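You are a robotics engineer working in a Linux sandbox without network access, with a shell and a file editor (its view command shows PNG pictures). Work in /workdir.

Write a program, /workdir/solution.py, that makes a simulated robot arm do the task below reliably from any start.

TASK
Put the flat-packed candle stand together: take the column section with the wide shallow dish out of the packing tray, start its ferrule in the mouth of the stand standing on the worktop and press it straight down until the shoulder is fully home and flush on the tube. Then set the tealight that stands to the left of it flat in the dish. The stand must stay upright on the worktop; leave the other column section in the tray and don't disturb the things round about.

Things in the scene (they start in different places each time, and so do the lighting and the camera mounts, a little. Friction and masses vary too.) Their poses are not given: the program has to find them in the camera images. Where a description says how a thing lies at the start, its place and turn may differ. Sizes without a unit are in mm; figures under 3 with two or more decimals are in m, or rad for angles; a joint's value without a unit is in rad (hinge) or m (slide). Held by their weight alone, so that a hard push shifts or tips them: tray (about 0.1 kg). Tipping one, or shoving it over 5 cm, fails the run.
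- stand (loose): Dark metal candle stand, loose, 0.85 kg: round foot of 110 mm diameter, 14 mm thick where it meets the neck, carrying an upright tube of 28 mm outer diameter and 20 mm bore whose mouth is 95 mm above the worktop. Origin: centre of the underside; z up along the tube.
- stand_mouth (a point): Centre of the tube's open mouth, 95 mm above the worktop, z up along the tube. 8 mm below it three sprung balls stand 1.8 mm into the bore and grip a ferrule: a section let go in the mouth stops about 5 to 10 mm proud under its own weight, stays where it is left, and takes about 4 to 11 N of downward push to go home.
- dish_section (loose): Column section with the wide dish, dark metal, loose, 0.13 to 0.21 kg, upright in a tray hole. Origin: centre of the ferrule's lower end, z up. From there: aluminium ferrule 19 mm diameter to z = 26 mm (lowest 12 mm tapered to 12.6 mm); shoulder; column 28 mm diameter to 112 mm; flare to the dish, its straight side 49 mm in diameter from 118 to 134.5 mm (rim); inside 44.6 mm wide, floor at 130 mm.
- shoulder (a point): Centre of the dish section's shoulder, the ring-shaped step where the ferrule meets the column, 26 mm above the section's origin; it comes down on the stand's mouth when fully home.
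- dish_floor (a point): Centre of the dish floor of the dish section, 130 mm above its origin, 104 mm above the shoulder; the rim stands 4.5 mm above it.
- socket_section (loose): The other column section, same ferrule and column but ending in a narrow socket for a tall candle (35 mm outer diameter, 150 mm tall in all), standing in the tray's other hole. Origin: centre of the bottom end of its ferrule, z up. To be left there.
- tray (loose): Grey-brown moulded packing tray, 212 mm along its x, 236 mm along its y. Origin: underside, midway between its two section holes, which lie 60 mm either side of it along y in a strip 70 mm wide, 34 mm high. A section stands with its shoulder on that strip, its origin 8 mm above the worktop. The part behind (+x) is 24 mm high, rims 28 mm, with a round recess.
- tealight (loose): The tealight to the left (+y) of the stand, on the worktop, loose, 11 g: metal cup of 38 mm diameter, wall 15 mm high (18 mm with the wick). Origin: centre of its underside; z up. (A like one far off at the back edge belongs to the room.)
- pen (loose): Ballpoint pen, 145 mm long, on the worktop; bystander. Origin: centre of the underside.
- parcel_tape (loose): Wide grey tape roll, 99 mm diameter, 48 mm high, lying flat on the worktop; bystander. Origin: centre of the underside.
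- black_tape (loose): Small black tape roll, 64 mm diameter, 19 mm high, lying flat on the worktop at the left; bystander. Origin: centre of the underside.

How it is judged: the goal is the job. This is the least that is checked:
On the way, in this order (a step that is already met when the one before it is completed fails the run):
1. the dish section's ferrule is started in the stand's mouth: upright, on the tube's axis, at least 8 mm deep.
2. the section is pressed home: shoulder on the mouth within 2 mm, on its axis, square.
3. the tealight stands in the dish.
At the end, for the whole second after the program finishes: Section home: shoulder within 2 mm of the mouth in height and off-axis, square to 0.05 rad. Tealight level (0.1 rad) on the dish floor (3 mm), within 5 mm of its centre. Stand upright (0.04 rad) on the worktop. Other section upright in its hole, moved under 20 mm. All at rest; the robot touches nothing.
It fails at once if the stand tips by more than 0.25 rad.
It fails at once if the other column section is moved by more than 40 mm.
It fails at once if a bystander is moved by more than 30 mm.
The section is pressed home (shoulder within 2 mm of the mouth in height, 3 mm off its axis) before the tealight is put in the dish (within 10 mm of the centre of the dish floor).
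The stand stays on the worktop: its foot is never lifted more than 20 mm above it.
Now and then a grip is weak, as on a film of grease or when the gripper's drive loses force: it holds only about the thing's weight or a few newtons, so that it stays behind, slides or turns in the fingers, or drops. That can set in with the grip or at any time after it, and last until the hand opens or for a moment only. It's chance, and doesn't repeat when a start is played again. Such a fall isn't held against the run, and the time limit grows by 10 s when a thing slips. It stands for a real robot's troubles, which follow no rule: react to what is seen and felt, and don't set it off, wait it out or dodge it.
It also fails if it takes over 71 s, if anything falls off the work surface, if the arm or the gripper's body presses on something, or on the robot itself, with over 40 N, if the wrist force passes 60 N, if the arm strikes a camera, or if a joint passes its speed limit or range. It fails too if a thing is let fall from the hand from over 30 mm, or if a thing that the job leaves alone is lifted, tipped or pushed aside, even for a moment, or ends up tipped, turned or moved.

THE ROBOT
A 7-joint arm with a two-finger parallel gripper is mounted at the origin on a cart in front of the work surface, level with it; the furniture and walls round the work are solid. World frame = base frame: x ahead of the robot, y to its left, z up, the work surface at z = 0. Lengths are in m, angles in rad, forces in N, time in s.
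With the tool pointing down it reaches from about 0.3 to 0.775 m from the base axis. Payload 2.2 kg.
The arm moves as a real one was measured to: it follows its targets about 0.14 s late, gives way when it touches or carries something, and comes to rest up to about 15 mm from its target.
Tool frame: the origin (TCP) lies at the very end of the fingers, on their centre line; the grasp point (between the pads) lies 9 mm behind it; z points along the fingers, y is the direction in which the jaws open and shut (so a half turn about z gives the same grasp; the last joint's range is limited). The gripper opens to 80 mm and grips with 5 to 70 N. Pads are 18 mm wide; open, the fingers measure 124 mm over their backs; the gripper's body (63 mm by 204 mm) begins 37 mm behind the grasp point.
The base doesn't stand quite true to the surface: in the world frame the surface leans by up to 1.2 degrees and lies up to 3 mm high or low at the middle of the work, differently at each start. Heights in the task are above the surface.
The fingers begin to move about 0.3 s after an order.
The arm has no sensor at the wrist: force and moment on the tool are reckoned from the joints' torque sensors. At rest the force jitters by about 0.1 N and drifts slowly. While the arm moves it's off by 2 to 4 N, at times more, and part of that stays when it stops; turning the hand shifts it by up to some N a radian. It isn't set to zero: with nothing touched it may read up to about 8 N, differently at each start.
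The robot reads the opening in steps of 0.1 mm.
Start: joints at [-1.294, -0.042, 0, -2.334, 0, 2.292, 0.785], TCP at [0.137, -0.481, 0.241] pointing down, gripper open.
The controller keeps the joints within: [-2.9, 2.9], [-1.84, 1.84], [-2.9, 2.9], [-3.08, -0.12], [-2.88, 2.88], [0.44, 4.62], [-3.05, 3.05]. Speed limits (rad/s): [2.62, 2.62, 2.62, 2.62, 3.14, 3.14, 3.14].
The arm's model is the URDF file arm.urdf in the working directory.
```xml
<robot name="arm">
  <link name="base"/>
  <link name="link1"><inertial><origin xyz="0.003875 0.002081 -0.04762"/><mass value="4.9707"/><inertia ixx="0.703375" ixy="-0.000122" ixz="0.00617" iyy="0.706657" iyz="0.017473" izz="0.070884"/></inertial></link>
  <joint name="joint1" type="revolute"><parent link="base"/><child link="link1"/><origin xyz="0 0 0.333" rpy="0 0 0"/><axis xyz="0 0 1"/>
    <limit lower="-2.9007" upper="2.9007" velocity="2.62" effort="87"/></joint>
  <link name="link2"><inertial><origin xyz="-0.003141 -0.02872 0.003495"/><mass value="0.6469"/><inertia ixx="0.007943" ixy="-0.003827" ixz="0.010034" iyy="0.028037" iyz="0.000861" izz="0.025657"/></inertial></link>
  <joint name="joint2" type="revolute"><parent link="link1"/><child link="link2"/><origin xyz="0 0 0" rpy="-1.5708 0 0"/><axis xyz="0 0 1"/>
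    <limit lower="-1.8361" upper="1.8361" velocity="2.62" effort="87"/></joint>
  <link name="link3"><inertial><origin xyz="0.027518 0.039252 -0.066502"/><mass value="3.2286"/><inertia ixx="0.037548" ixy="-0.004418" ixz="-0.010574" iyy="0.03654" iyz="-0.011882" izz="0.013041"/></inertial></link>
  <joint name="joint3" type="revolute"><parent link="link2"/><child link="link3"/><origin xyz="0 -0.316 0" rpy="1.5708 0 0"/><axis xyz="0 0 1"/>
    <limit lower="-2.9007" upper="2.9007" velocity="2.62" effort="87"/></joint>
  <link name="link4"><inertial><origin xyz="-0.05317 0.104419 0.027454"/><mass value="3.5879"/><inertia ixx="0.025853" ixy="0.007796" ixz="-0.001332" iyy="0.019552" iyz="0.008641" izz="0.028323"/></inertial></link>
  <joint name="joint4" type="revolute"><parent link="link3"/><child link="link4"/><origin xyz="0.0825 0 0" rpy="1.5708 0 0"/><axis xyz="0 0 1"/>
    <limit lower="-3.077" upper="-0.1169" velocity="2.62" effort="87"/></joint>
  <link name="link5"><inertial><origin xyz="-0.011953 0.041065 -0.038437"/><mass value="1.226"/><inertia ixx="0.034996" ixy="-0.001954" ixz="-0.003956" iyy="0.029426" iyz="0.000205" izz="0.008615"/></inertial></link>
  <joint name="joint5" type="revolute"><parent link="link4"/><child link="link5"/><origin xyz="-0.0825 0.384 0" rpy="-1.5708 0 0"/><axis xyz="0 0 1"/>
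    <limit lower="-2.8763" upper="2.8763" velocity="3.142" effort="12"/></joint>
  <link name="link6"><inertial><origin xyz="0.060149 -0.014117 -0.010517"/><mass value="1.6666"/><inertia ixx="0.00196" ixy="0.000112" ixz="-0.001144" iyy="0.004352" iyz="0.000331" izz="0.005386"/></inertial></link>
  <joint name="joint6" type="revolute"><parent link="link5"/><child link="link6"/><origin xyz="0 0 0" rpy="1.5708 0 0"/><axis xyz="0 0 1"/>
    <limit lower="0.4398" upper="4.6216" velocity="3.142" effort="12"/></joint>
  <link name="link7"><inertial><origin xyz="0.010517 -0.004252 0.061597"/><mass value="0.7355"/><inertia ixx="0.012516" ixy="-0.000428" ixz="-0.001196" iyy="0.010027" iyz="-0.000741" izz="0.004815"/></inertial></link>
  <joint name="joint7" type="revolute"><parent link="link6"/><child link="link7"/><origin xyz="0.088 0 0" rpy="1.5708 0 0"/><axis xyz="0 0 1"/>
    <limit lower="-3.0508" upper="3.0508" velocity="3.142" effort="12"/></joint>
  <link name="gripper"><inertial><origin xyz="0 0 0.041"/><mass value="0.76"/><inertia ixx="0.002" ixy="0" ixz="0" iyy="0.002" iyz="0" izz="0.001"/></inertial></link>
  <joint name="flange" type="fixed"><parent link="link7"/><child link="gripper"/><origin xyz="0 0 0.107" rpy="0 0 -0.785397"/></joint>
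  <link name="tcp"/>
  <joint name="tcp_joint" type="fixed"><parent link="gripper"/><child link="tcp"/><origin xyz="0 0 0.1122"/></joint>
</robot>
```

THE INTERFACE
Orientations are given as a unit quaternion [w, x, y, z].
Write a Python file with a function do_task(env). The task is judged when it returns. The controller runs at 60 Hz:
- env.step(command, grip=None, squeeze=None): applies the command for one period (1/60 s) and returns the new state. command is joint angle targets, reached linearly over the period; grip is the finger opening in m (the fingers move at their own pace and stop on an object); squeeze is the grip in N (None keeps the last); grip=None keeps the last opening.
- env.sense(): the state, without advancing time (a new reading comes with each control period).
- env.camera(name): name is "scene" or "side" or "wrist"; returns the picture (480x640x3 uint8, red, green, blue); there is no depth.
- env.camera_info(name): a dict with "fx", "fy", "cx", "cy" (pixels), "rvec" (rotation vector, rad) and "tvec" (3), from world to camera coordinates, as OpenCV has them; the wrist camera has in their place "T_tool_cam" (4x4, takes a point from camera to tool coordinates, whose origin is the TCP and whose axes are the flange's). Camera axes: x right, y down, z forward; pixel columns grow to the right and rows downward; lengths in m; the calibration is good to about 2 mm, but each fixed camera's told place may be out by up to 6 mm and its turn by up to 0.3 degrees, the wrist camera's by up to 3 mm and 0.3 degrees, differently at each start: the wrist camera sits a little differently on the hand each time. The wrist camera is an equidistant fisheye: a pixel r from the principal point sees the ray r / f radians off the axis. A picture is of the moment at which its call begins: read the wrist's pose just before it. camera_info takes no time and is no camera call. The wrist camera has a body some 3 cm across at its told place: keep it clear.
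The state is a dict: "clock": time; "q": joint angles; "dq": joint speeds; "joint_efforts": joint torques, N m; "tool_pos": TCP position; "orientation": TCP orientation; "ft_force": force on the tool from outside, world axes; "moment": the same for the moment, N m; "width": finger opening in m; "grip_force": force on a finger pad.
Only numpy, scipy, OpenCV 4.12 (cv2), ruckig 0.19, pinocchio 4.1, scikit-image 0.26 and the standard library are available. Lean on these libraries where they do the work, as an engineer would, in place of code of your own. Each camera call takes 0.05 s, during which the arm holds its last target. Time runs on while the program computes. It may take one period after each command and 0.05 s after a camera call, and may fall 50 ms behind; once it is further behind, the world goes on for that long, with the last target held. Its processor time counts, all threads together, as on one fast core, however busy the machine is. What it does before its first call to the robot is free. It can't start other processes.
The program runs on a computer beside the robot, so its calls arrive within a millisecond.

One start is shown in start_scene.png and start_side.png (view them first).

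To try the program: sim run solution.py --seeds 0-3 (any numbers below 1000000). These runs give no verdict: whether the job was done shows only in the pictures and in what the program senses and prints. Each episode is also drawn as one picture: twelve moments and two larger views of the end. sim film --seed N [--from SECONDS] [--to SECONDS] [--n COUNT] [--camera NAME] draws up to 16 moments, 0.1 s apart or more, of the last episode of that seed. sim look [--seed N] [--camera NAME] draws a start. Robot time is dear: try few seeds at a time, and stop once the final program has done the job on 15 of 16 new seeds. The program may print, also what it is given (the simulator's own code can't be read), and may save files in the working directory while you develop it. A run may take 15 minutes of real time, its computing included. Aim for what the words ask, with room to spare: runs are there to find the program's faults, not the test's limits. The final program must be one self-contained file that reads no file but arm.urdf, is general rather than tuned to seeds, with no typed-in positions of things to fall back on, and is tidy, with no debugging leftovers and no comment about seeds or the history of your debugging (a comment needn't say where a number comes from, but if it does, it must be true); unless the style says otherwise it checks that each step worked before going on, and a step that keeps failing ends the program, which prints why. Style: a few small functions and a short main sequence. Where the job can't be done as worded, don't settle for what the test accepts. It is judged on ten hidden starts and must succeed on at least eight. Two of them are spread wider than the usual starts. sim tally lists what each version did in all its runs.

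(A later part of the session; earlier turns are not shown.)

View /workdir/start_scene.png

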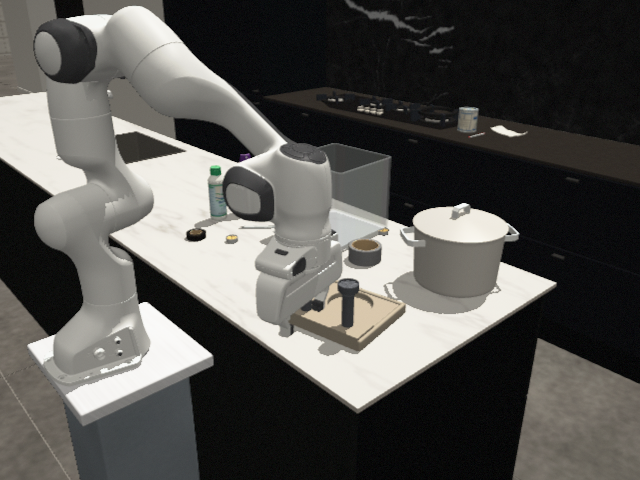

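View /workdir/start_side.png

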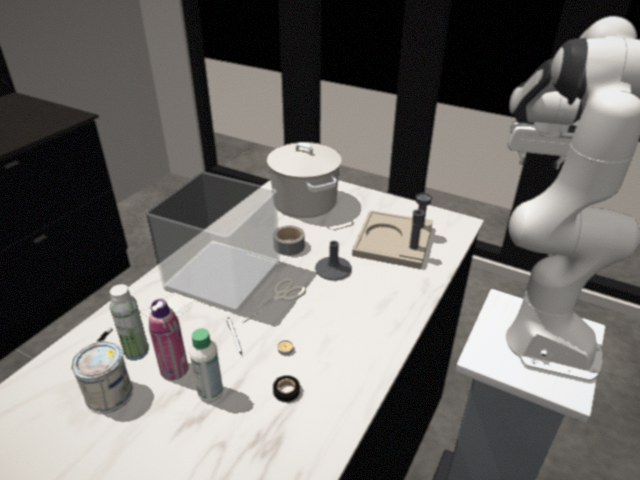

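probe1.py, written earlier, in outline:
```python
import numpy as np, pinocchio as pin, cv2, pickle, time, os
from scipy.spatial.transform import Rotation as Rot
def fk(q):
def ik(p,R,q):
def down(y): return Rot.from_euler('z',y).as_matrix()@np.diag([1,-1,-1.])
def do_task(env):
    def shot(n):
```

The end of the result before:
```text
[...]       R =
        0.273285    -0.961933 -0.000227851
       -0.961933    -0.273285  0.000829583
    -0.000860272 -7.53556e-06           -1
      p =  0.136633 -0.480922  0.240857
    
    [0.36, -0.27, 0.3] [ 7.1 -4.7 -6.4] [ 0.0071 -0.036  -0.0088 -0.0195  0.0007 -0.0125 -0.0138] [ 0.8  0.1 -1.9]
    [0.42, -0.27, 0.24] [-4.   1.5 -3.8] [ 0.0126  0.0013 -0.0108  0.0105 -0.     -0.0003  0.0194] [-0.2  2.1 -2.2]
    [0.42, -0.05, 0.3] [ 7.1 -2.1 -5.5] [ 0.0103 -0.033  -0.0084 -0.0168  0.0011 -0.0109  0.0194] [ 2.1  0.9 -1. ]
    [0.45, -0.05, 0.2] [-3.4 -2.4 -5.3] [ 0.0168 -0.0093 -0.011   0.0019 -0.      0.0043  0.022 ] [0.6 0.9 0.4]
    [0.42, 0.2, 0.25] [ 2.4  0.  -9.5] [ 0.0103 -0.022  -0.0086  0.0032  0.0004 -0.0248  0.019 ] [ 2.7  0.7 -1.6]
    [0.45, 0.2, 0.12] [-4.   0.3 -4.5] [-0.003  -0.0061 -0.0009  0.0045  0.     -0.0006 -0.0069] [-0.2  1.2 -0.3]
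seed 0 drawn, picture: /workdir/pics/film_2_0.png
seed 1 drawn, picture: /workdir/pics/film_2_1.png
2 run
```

```bash
cd /workdir; ls data; python3 -c "
import cv2,numpy as np,pickle,glob
for k,f in enumerate(sorted(glob.glob('data/p1*'))):
  info,log,shots=pickle.load(open(f,'rb'))
  im=[s[2][...,::-1] for s in shots if s[0]=='wrist']
  cv2.imwrite(f'm{k}.png',np.vstack([np.hstack(im[0:2]),np.hstack(im[2:4]),np.hstack(im[4:6])]))
import matplotlib"
```

View /workdir/m0.png

View /workdir/m1.png

```text
p1_0.pkl
p1_1.pkl
Traceback (most recent call last):
  File "<string>", line 7, in <module>
    import matplotlib
ModuleNotFoundError: No module named 'matplotlib'
```

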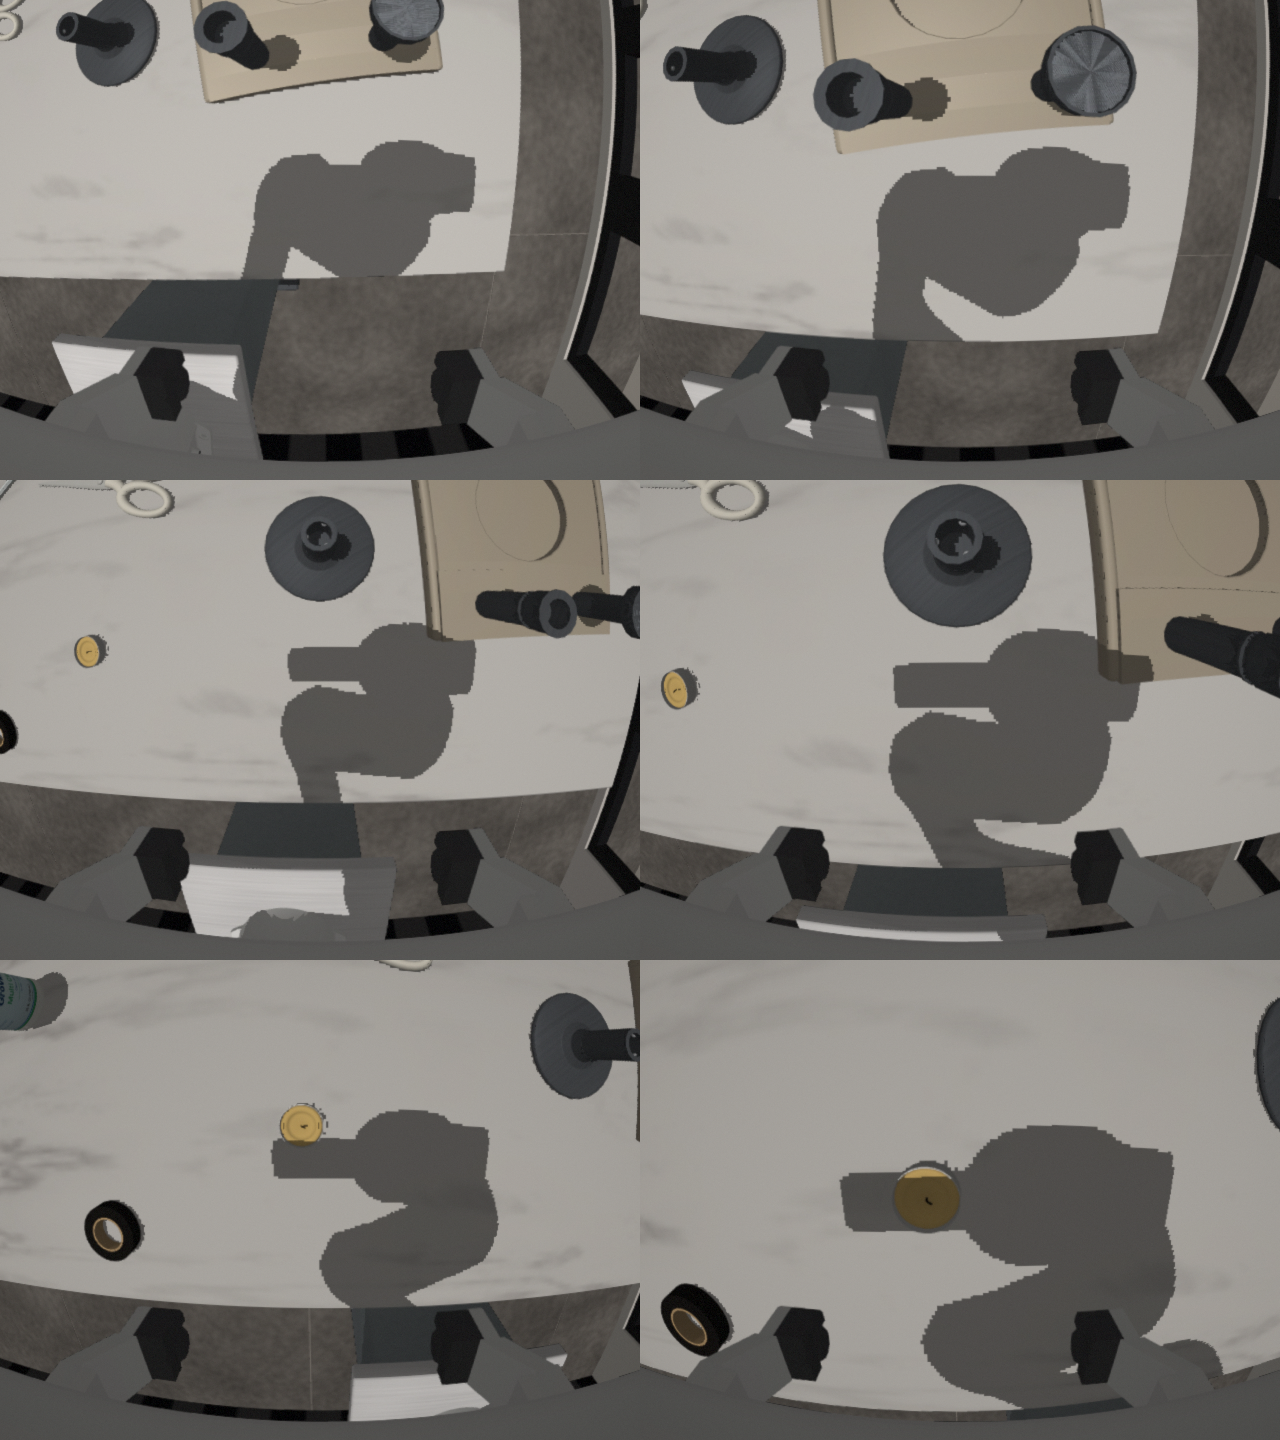

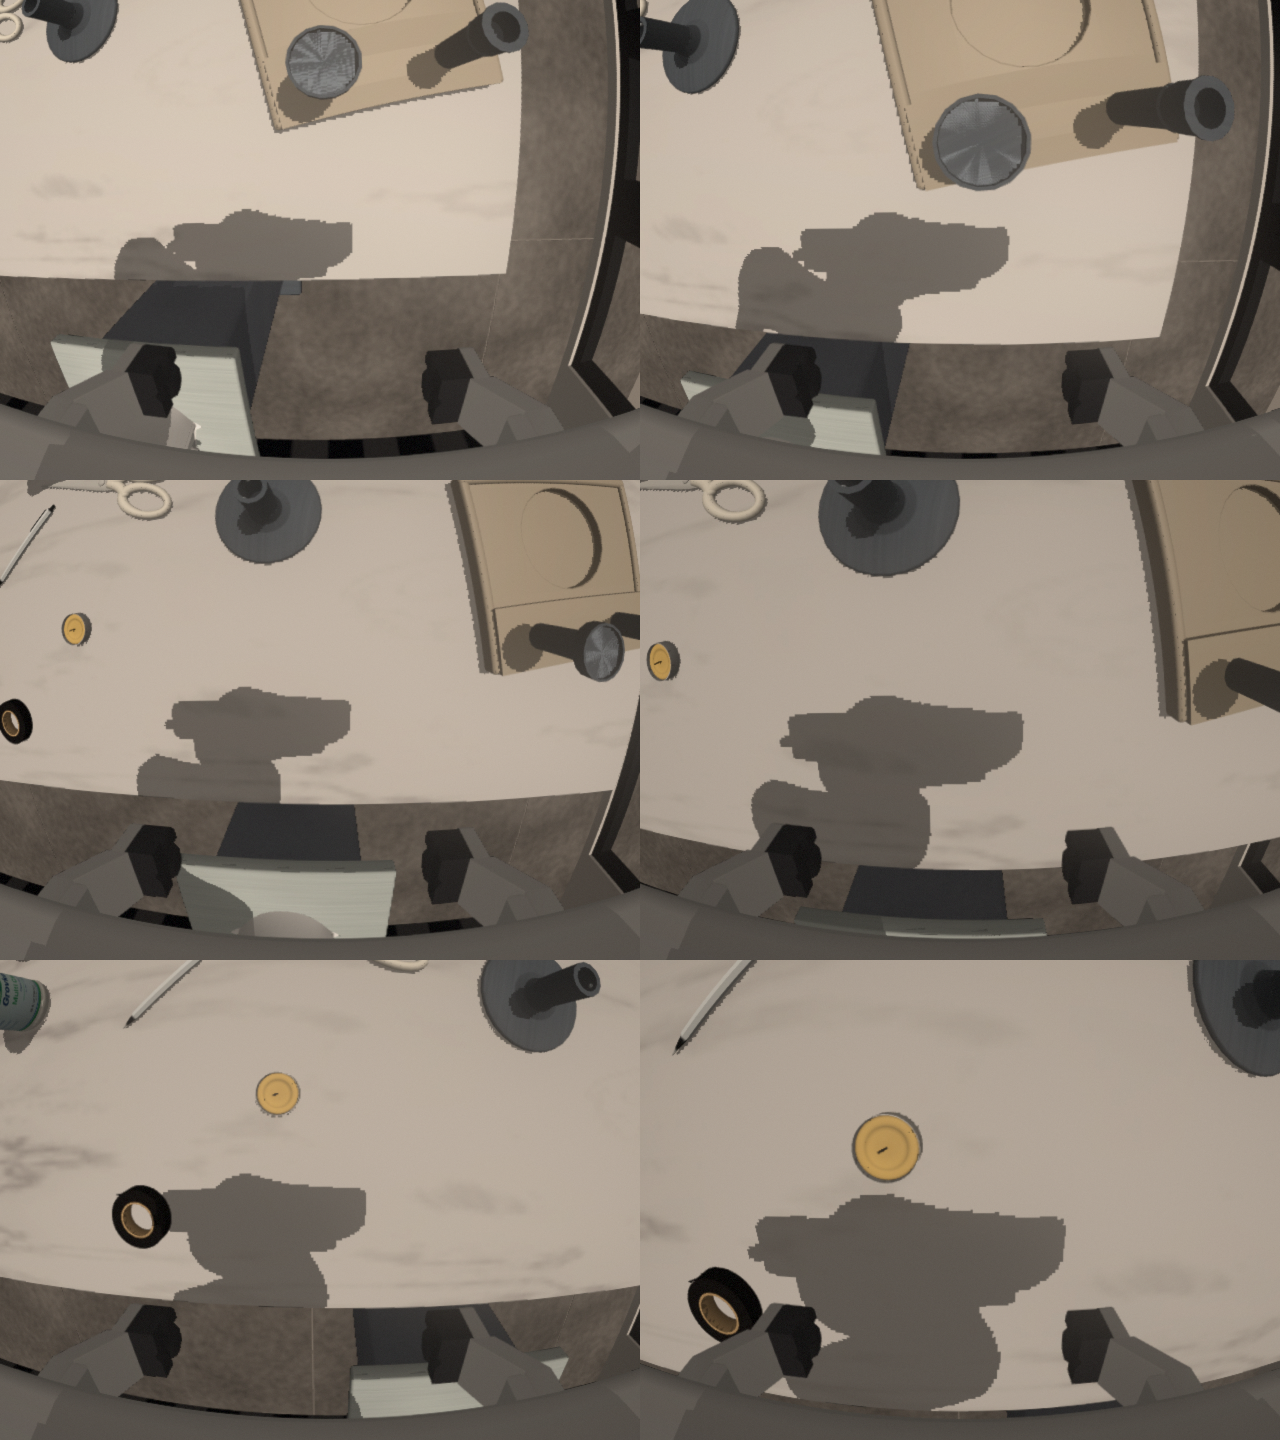

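```bash
cd /workdir; cat > plot.py <<'E'
import cv2,numpy as np
def plot(panels,fn,W=1400,H=200):
    out=[]
    cols=[(0,0,255),(0,160,0),(255,0,0),(0,160,200),(200,0,200),(150,150,0),(0,0,0)]
    for name,t,Y in panels:
        Y=np.asarray(Y).reshape(len(t),-1); t=np.asarray(t); im=np.full((H,W,3),255,np.uint8)
        lo,hi=np.nanmin(Y),np.nanmax(Y); hi+=1e-9
        X=(60+(t-t[0])/(t[-1]-t[0])*(W-70))
        f=lambda y:H-10-(y-lo)/(hi-lo)*(H-20)
        for s in range(int(np.ceil(t[0])),int(t[-1])+1):
            x=int(60+(s-t[0])/(t[-1]-t[0])*(W-70)); cv2.line(im,(x,0),(x,H),(230,230,230)); cv2.putText(im,str(s),(x,H-2),0,.35,(0,0,0))
        cv2.line(im,(60,int(f(0))),(W,int(f(0))),(180,180,180))
        for k in range(Y.shape[1]): cv2.polylines(im,[np.c_[X,f(Y[:,k])].astype(np.int32)],False,cols[k%7],1,cv2.LINE_AA)
        cv2.putText(im,f'{hi:.3g}',(0,14),0,.4,(0,0,0));cv2.putText(im,f'{lo:.3g}',(0,H-8),0,.4,(0,0,0));cv2.putText(im,name,(0,H//2),0,.45,(0,0,0))
        im[-1]=0; out.append(im)
    cv2.imwrite(fn,np.vstack(out))
E
cat > an1.py <<'E'
import pickle,numpy as np,pinocchio as pin
from plot import plot
from probe1 import *
info,log,shots=pickle.load(open('data/p1_0.pkl','rb'))
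t=np.array([s['clock'] for c,s in log]);c=np.array([c for c,s in log]);g=lambda k:np.array([s[k] for c,s in log])
q=g('q');dq=g('dq');tau=g('joint_efforts')
G=np.array([pin.computeGeneralizedGravity(M,D,x).copy() for x in q])
Kq=np.diag([40,30,50,25,35,25,10.]);Kx=np.diag([750,750,750,15,15,15.]);Kd=np.diag([4,6,5,5,3,2,1.]);Kxd=np.diag([37,37,37,2,2,2.])
T=[]
for a,b,v in zip(c,q,dq):
    J=pin.computeFrameJacobian(M,D,b,M.getFrameId('gripper'),pin.LOCAL_WORLD_ALIGNED)
    T.append((Kq+J.T@Kx@J)@(a-b)-(Kd+J.T@Kxd@J)@v)
plot([('c-q',t,c-q),('dq',t,dq),('tau-G',t,tau-G),('model',t,T),('F',t,g('ft_force')),('perr',t,g('tool_pos')-np.array([fk(x).translation for x in c]))],'m.png')
E
python3 an1.py
```

View /workdir/m.png

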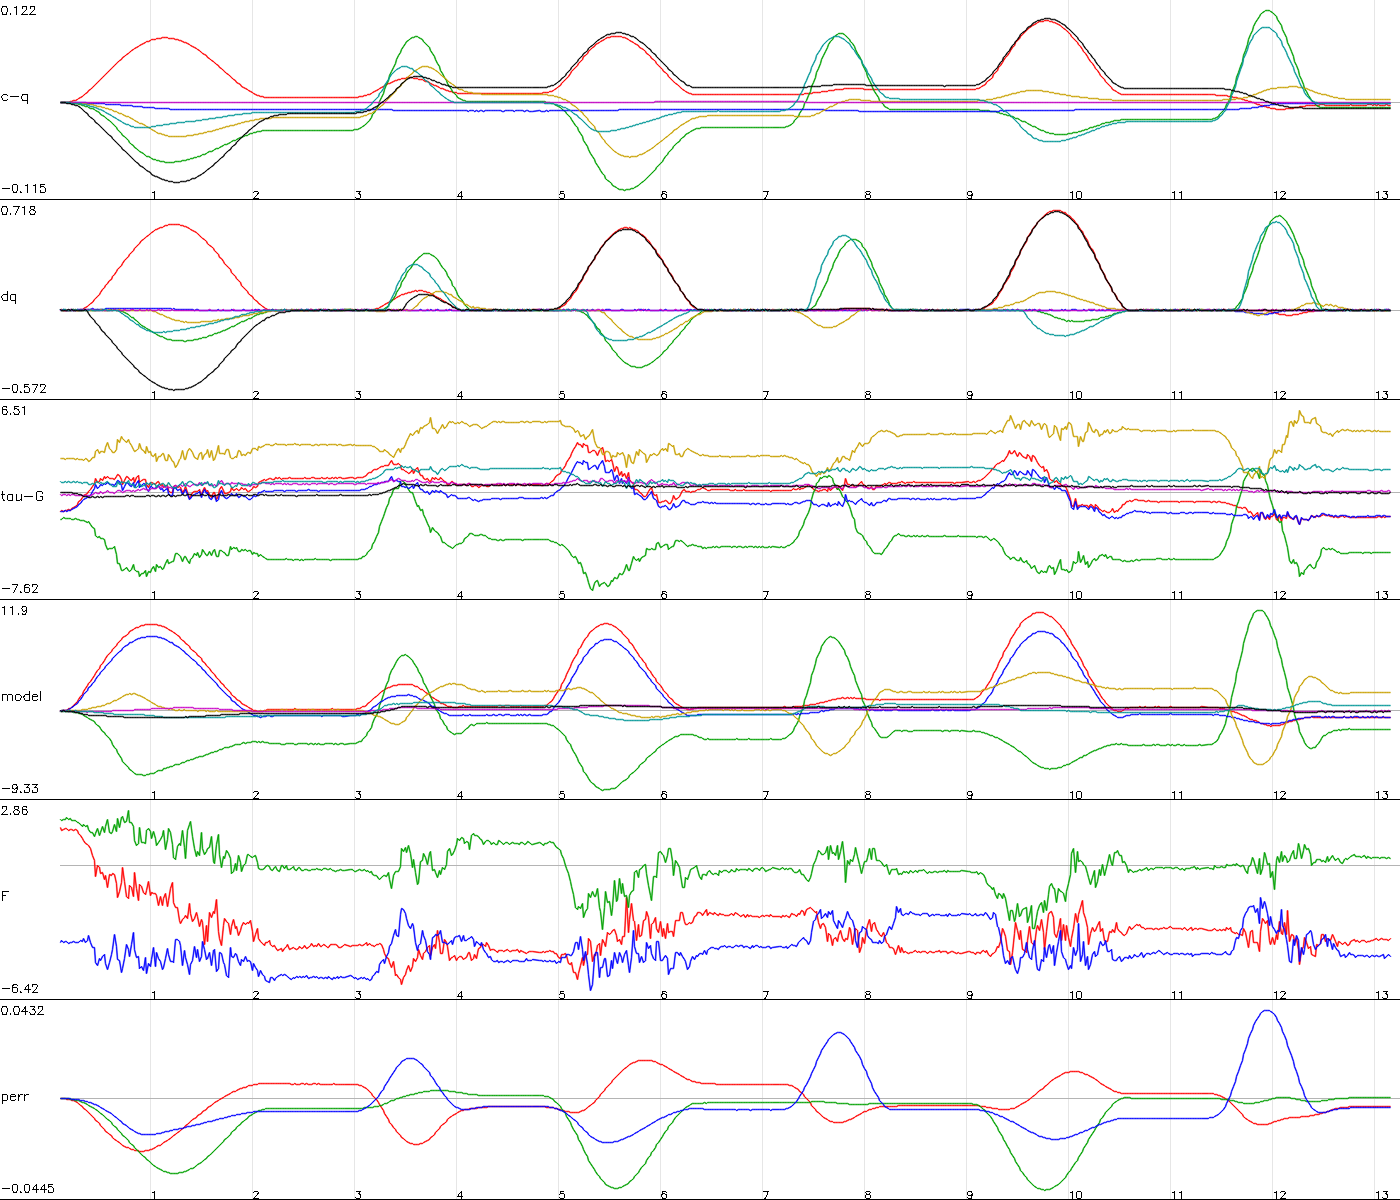

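```bash
cd /workdir; cat > probe2.py <<'E'
import numpy as np, pinocchio as pin, cv2, pickle, time, os
from scipy.spatial.transform import Rotation as Rot
M=pin.buildModelFromUrdf('arm.urdf'); D=M.createData(); F=M.getFrameId('tcp')
def fk(q):
    pin.framesForwardKinematics(M,D,q); return D.oMf[F].copy()
def ik(p,R,q):
    q=q.copy()
    for _ in range(2):
        T=fk(q); e=np.r_[p-T.translation,pin.log3(R@T.rotation.T)]
        J=pin.computeFrameJacobian(M,D,q,F,pin.LOCAL_WORLD_ALIGNED)
        Jp=np.linalg.pinv(J); n=np.zeros(7); n[2]=-q[2]
        q+=(Jp@e+(np.eye(7)-Jp@J)@n*0.02)
    return q
def down(y): return Rot.from_euler('z',y).as_matrix()@np.diag([1,-1,-1.])
def do_task(env):
    log=[]
    s=env.sense(); q=np.array(s['q']); T0=fk(q); p,R=T0.translation.copy(),T0.rotation.copy(); I=np.zeros(7)
    G=[0,0,0]
    def go(p1,y,T,hold=0.8):
        nonlocal q,p,R,s,I
        n=int(T*60);p0,R0=p,R;w=pin.log3(down(y)@R0.T)
        for i in range(1,n+1+int(hold*60)):
            t=min(1,i/n);u=(10*t**3-15*t**4+6*t**5);p=p0+(np.array(p1)-p0)*u;R=pin.exp3(w*u)@R0
            qn=ik(p,R,q);v=(qn-q)*60;e=q-s['q'];q=qn
            I=np.clip(I+G[1]*np.clip(e,-.01,.01)/60,-.06,.06)
            c=q+0.13*v+G[0]*e+I+G[2]*(v-s['dq'])
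            s=env.step(c);log.append((c,q,p,R,s))
    G[:]=1,5,0
    go([.45,-.1,.3],0,2)
    for g in [(0,5,0),(1.5,10,0),(3,20,0.1),(5,35,0.25)]:
        G[:]=g
        go([.5,.05,.25],0.3,1.0)
        go([.503,.047,.25],0.3,.3)
        go([.503,.047,.18],0.3,1.5,.5)
        go([.45,-.1,.3],0,1.2)
    pickle.dump(log,open(f'data/p2.pkl','wb'))
E
sim run probe2.py --seeds 2; cat > an2.py <<'E'
import pickle,numpy as np,pinocchio as pin
from plot import plot
from scipy.spatial.transform import Rotation as Rot
log=pickle.load(open('data/p2.pkl','rb'))
g=lambda k:np.array([l[4][k] for l in log]);t=g('clock');c,qr,p,R=[np.array([l[i] for l in log]) for i in range(4)]
er=(Rot.from_quat(g('orientation'),scalar_first=True)*Rot.from_matrix(R).inv()).as_rotvec()
plot([('c-q',t,c-g('q')),('dq',t,g('dq')),('qe',t,np.clip(qr-g('q'),-.01,.01)),('F',t,g('ft_force')),('perr',t,np.clip(1000*(g('tool_pos')-p),-4,4)),('rot',t,np.clip(er,-.01,.01))],'m.png',W=1800)
E
python3 an2.py
```

View /workdir/m.png

```text
seed 2: stopped at 24.08 s: joint 6 passed its speed limit (24.08 s)
  peaks (forces smoothed over 0.04 s; joint_speed as a share of its limit): {'wrist_N': 18.79, 'joint_speed': 1.21}
seed 2 drawn, picture: /workdir/pics/film_3_2.png
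1 run
Traceback (most recent call last):
  File "/workdir/an2.py", line 4, in <module>
    log=pickle.load(open('data/p2.pkl','rb'))
                    ~~~~^^^^^^^^^^^^^^^^^^^^
FileNotFoundError: [Errno 2] No such file or directory: 'data/p2.pkl'
```

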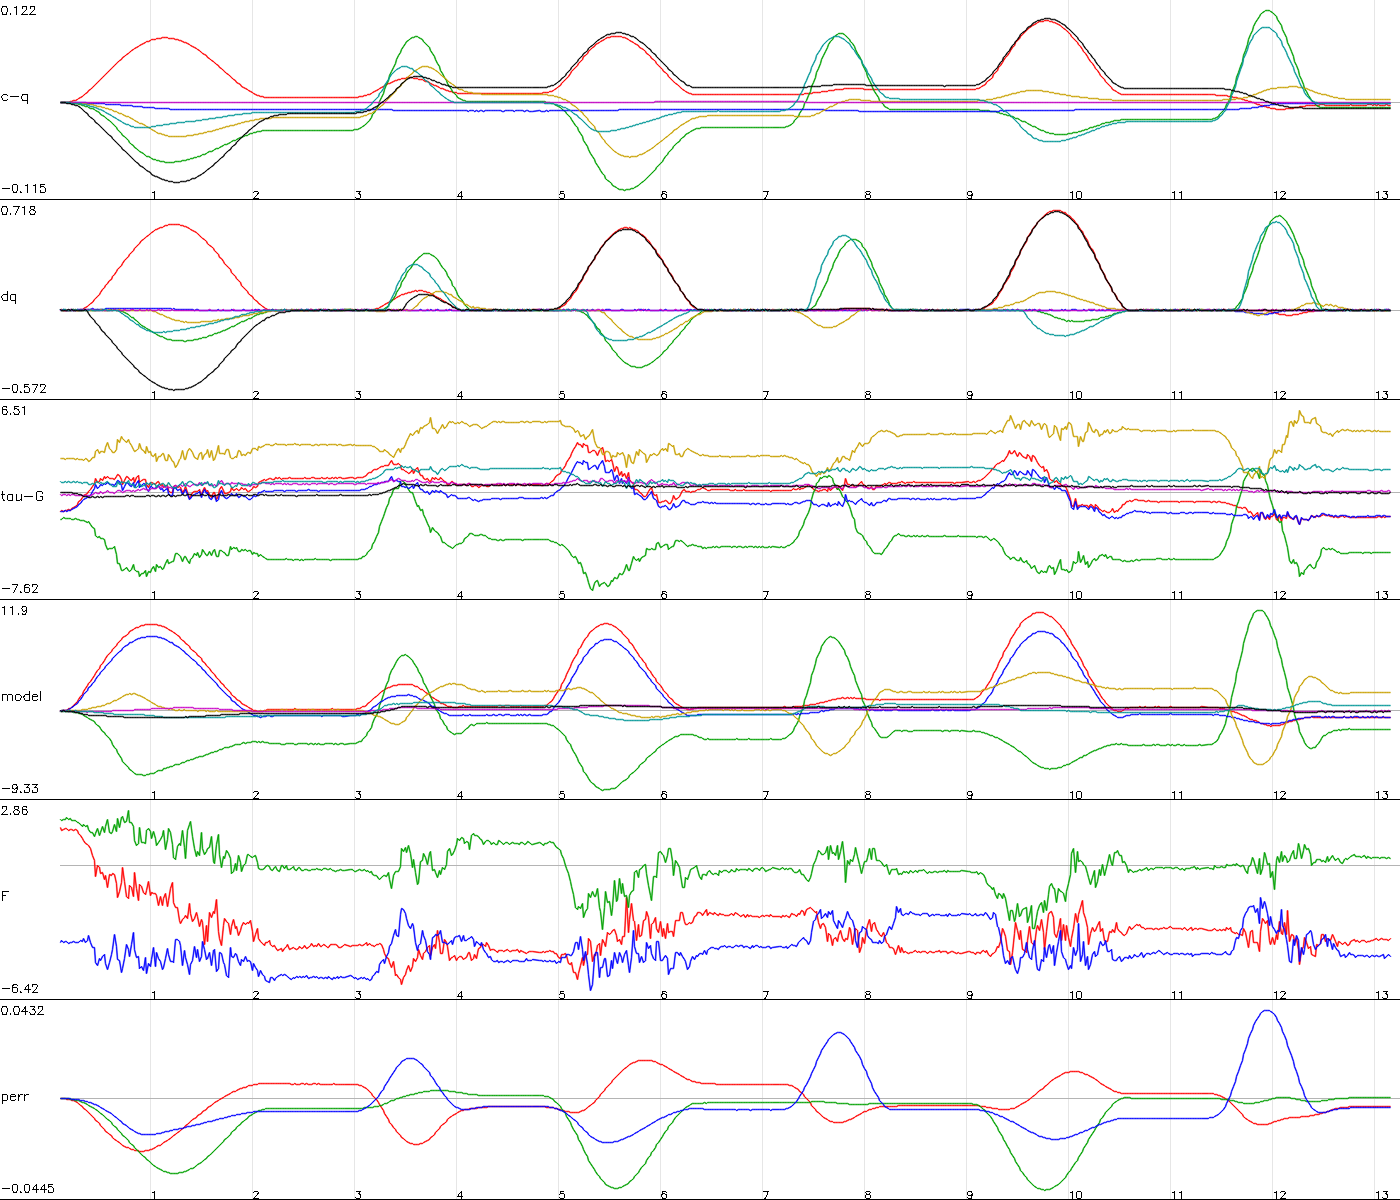

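```bash
cd /workdir; sed -i 's/for g in \[.*\]:/for g in [(1.5,10,0),(3,20,0),(3,20,0.08)]:/; s/^        go(\[.45,-.1,.3\],0,1.2)/&;pickle.dump(log,open("data\/p2.pkl","wb"))/' probe2.py; sim run probe2.py --seeds 2; python3 an2.py
```

View /workdir/m.png

```text
seed 2: ran (24.95 s, 0.15 s of it while the program computed)
  peaks (forces smoothed over 0.04 s; joint_speed as a share of its limit): {'wrist_N': 47.62, 'joint_speed': 1.04}
seed 2 drawn, picture: /workdir/pics/film_4_2.png
1 run
```

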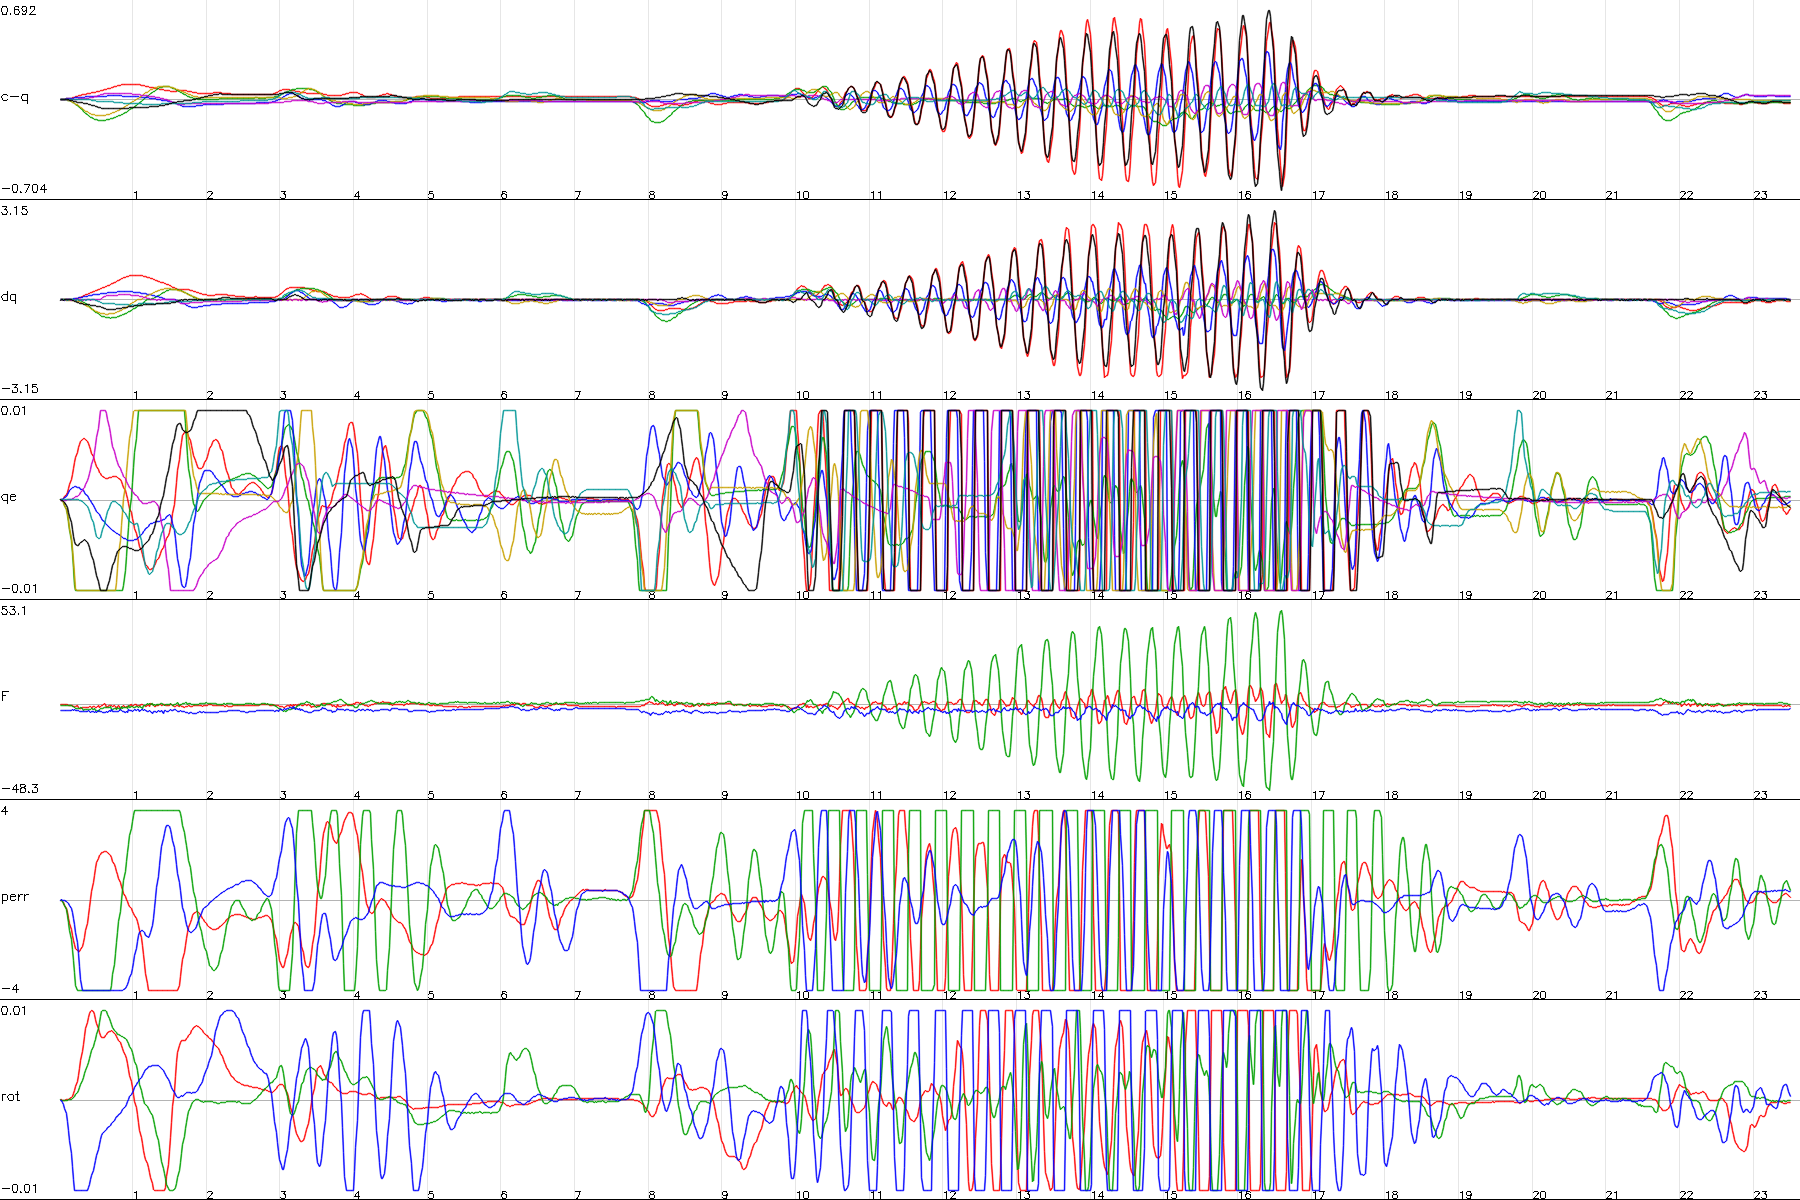

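```bash
cd /workdir; cat > ident.py <<'E'
import pickle,numpy as np,pinocchio as pin
from probe1 import M,D,F
from scipy.signal import savgol_filter as sg
from scipy.ndimage import gaussian_filter1d as gf
from scipy.optimize import least_squares
l2=pickle.load(open('data/p2.pkl','rb')); l1=pickle.load(open('data/p1_0.pkl','rb'))[1]
sets=[]
for c,S in [([l[0] for l in l2],[l[4] for l in l2]),([l[0] for l in l1],[l[1] for l in l1])]:
    c=np.array(c);t=np.array([s['clock'] for s in S]);q=np.array([s['q'] for s in S]);dq=np.array([s['dq'] for s in S])
    print(np.unique(np.round(np.diff(t)*60,2),return_counts=True))
    sets.append((t,c,q,dq))
for fr in ['gripper','tcp']:
 for d in [0.0,0.017,0.025,0.033,0.042,0.05,0.067]:
  A=[];b=[]
  for t,c,q,dq in sets:
    cd=np.array([np.interp(t-d,t,c[:,j]) for j in range(7)]).T
    ddq=np.gradient(dq,t,axis=0)
    rows=[];bb=[]
    for i in range(len(t)):
        J=pin.computeFrameJacobian(M,D,q[i],M.getFrameId(fr),pin.LOCAL_WORLD_ALIGNED);e=cd[i]-q[i];v=dq[i]
        tau=pin.rnea(M,D,q[i],v,ddq[i])-pin.computeGeneralizedGravity(M,D,q[i])
        Jt,Jr=J[:3],J[3:]
        rows.append(np.c_[np.diag(e),Jt.T@Jt@e,Jr.T@Jr@e,-np.diag(v),-Jt.T@Jt@v,-Jr.T@Jr@v,-np.diag(np.tanh(v/0.01)),-np.diag(ddq[i]),-Jt[2]]);bb.append(tau)
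    m=(np.abs(dq)>0.03)
    rows=gf(np.array(rows),1,axis=0);bb=gf(np.array(bb),1,axis=0)
    A.append(rows[m]);b.append(bb[m])
  A=np.vstack(A);b=np.concatenate(b)
  x=np.linalg.lstsq(A,b,rcond=None)[0]
  np.set_printoptions(precision=2,suppress=True,linewidth=200)
  print(fr,d,np.std(A@x-b).round(3),np.std(b).round(2),'K',x[:9],'D',x[9:18],'f',x[18:25],'arm',x[25:32],x[32:])
E
python3 ident.py
```

```text
(array([1.]), array([1409]))
(array([1., 4.]), array([762,   5]))
gripper 0.0 0.944 13.22 K [-37.65  25.34  26.84  24.75  36.3   17.84  18.66 345.     5.3 ] D [-1.38  8.07 -2.81  4.47 -0.77  1.25  1.75 14.39  2.29] f [0.09 1.43 1.72 1.02 1.51 0.38 0.22] arm [-0.65  0.3   0.06  0.27 -0.09  0.09  0.21] [1.87]
gripper 0.017 0.34 13.22 K [ -7.86  23.76  51.75  22.74  32.75  23.8   11.94 390.98  13.88] D [ 0.81  5.8   4.77  5.11  1.89  2.05  1.34 31.33  2.09] f [0.22 1.35 0.99 0.88 1.1  0.49 0.36] arm [-0.21  0.25  0.29  0.21  0.    0.07  0.08] [2.07]
gripper 0.025 0.31 13.22 K [ -6.8   22.17  35.91  18.25  29.98  23.68   5.44 427.57  17.27] D [ 0.99  4.29  4.97  4.48  3.98  2.16  0.39 42.9   1.79] f [-0.16  1.32  0.35  0.81  0.85  0.49  0.43] arm [-0.19  0.23  0.09  0.13  0.03  0.04 -0.01] [2.24]
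gripper 0.033 0.624 13.22 K [-31.32  20.5    4.26  11.44  31.3   21.75   3.46 470.06  17.09] D [-2.05  2.45  2.08  3.49  6.92  2.17 -0.21 56.85  1.2 ] f [-0.8   1.3  -0.36  0.71  0.68  0.43  0.54] arm [-0.41  0.21 -0.24  0.03  0.03 -0.01 -0.03] [2.4]
gripper 0.042 0.985 13.22 K [-70.33  18.18 -31.81   1.82  39.56  20.68   4.31 537.96  12.49] D [-7.46  0.39 -3.15  1.98 10.1   2.27 -0.28 72.86  0.3 ] f [-1.31  1.32 -0.91  0.62  0.67  0.37  0.57] arm [-0.72  0.19 -0.62 -0.1  -0.02 -0.03 -0.  ] [2.62]
gripper 0.05 1.339 13.22 K [-106.36   16.    -65.72   -8.57   49.44   21.07    4.02  604.4     3.12] D [-13.    -1.67  -9.62   0.52  12.53   2.59  -0.21  88.13  -0.88] f [-1.59  1.36 -1.26  0.52  0.69  0.31  0.47] arm [-0.95  0.16 -0.98 -0.24 -0.11 -0.04  0.02] [2.78]
gripper 0.067 2.191 13.22 K [-165.8    10.71 -106.66  -30.58   61.81   26.88   -0.95  747.95  -23.49] D [-21.08  -5.51 -23.64  -2.31  11.52   3.68  -0.18 112.88  -3.5 ] f [-1.93  1.42 -1.25  0.32  0.62  0.21  0.13] arm [-1.24 -0.   -1.69 -0.55 -0.32 -0.    0.04] [3.02]
tcp 0.0 1.16 13.22 K [-33.46  32.6   34.12  18.11  84.65  39.81  27.98 296.45  26.27] D [-0.22  8.5  -4.43  4.06 -2.46  3.7   2.74  7.32  5.04] f [-0.01  1.33  2.18  0.89  3.86  1.04  0.81] arm [-0.69  0.32 -0.09  0.27 -0.07  0.26  0.22] [1.94]
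tcp 0.017 0.601 13.22 K [ -0.88  31.62  70.64  17.5   76.37  52.27  30.53 335.08  42.61] D [ 2.64  6.87  5.25  4.49  2.06  4.91  3.26 21.33  5.8 ] f [0.11 1.23 1.55 0.8  3.16 1.25 1.15] arm [-0.2   0.3   0.26  0.24 -0.01  0.22  0.15] [2.19]
tcp 0.025 0.53 13.22 K [  1.91  31.06  61.51  13.49  72.54  50.38  26.01 366.08  50.05] D [ 3.43  5.85  7.13  3.76  5.69  4.62  2.62 31.    5.9 ] f [-0.31  1.2   0.92  0.75  2.78  1.23  1.23] arm [-0.16  0.31  0.1   0.17  0.01  0.13  0.06] [2.4]
tcp 0.033 0.761 13.22 K [-22.79  30.74  35.41   7.07  71.84  43.96  21.91 401.62  53.1 ] D [ 0.88  4.57  5.9   2.64 10.71  3.97  1.86 42.86  5.6 ] f [-1.02  1.17  0.2   0.67  2.44  1.12  1.25] arm [-0.39  0.32 -0.24  0.07 -0.    0.02  0.01] [2.61]
tcp 0.042 1.114 13.22 K [-62.2   31.14   5.36  -2.91  82.07  36.84  18.8  458.16  49.82] D [-4.15  3.2   2.03  0.91 16.24  3.21  1.25 56.36  4.72] f [-1.59  1.21 -0.31  0.62  2.32  0.98  1.15] arm [-0.72  0.33 -0.65 -0.08 -0.09 -0.07 -0.01] [2.87]
tcp 0.05 1.47 13.22 K [-97.24  31.92 -23.04 -13.78  91.61  31.79  14.53 512.72  38.22] D [-9.28  1.8  -3.48 -0.72 20.24  2.84  0.76 69.14  3.22] f [-1.87  1.27 -0.59  0.54  2.17  0.82  0.9 ] arm [-0.97  0.3  -1.05 -0.23 -0.27 -0.12 -0.  ] [3.03]
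tcp 0.067 2.275 13.22 K [-146.32   33.66  -51.79  -37.59   94.31   30.77    2.38  632.25   -3.82] D [-15.98  -0.94 -16.15  -3.85  17.22   3.2    0.02  89.85  -1.16] f [-2.07  1.4  -0.35  0.38  1.52  0.55  0.22] arm [-1.26  0.11 -1.8  -0.56 -0.65 -0.08  0.02] [3.13]
```

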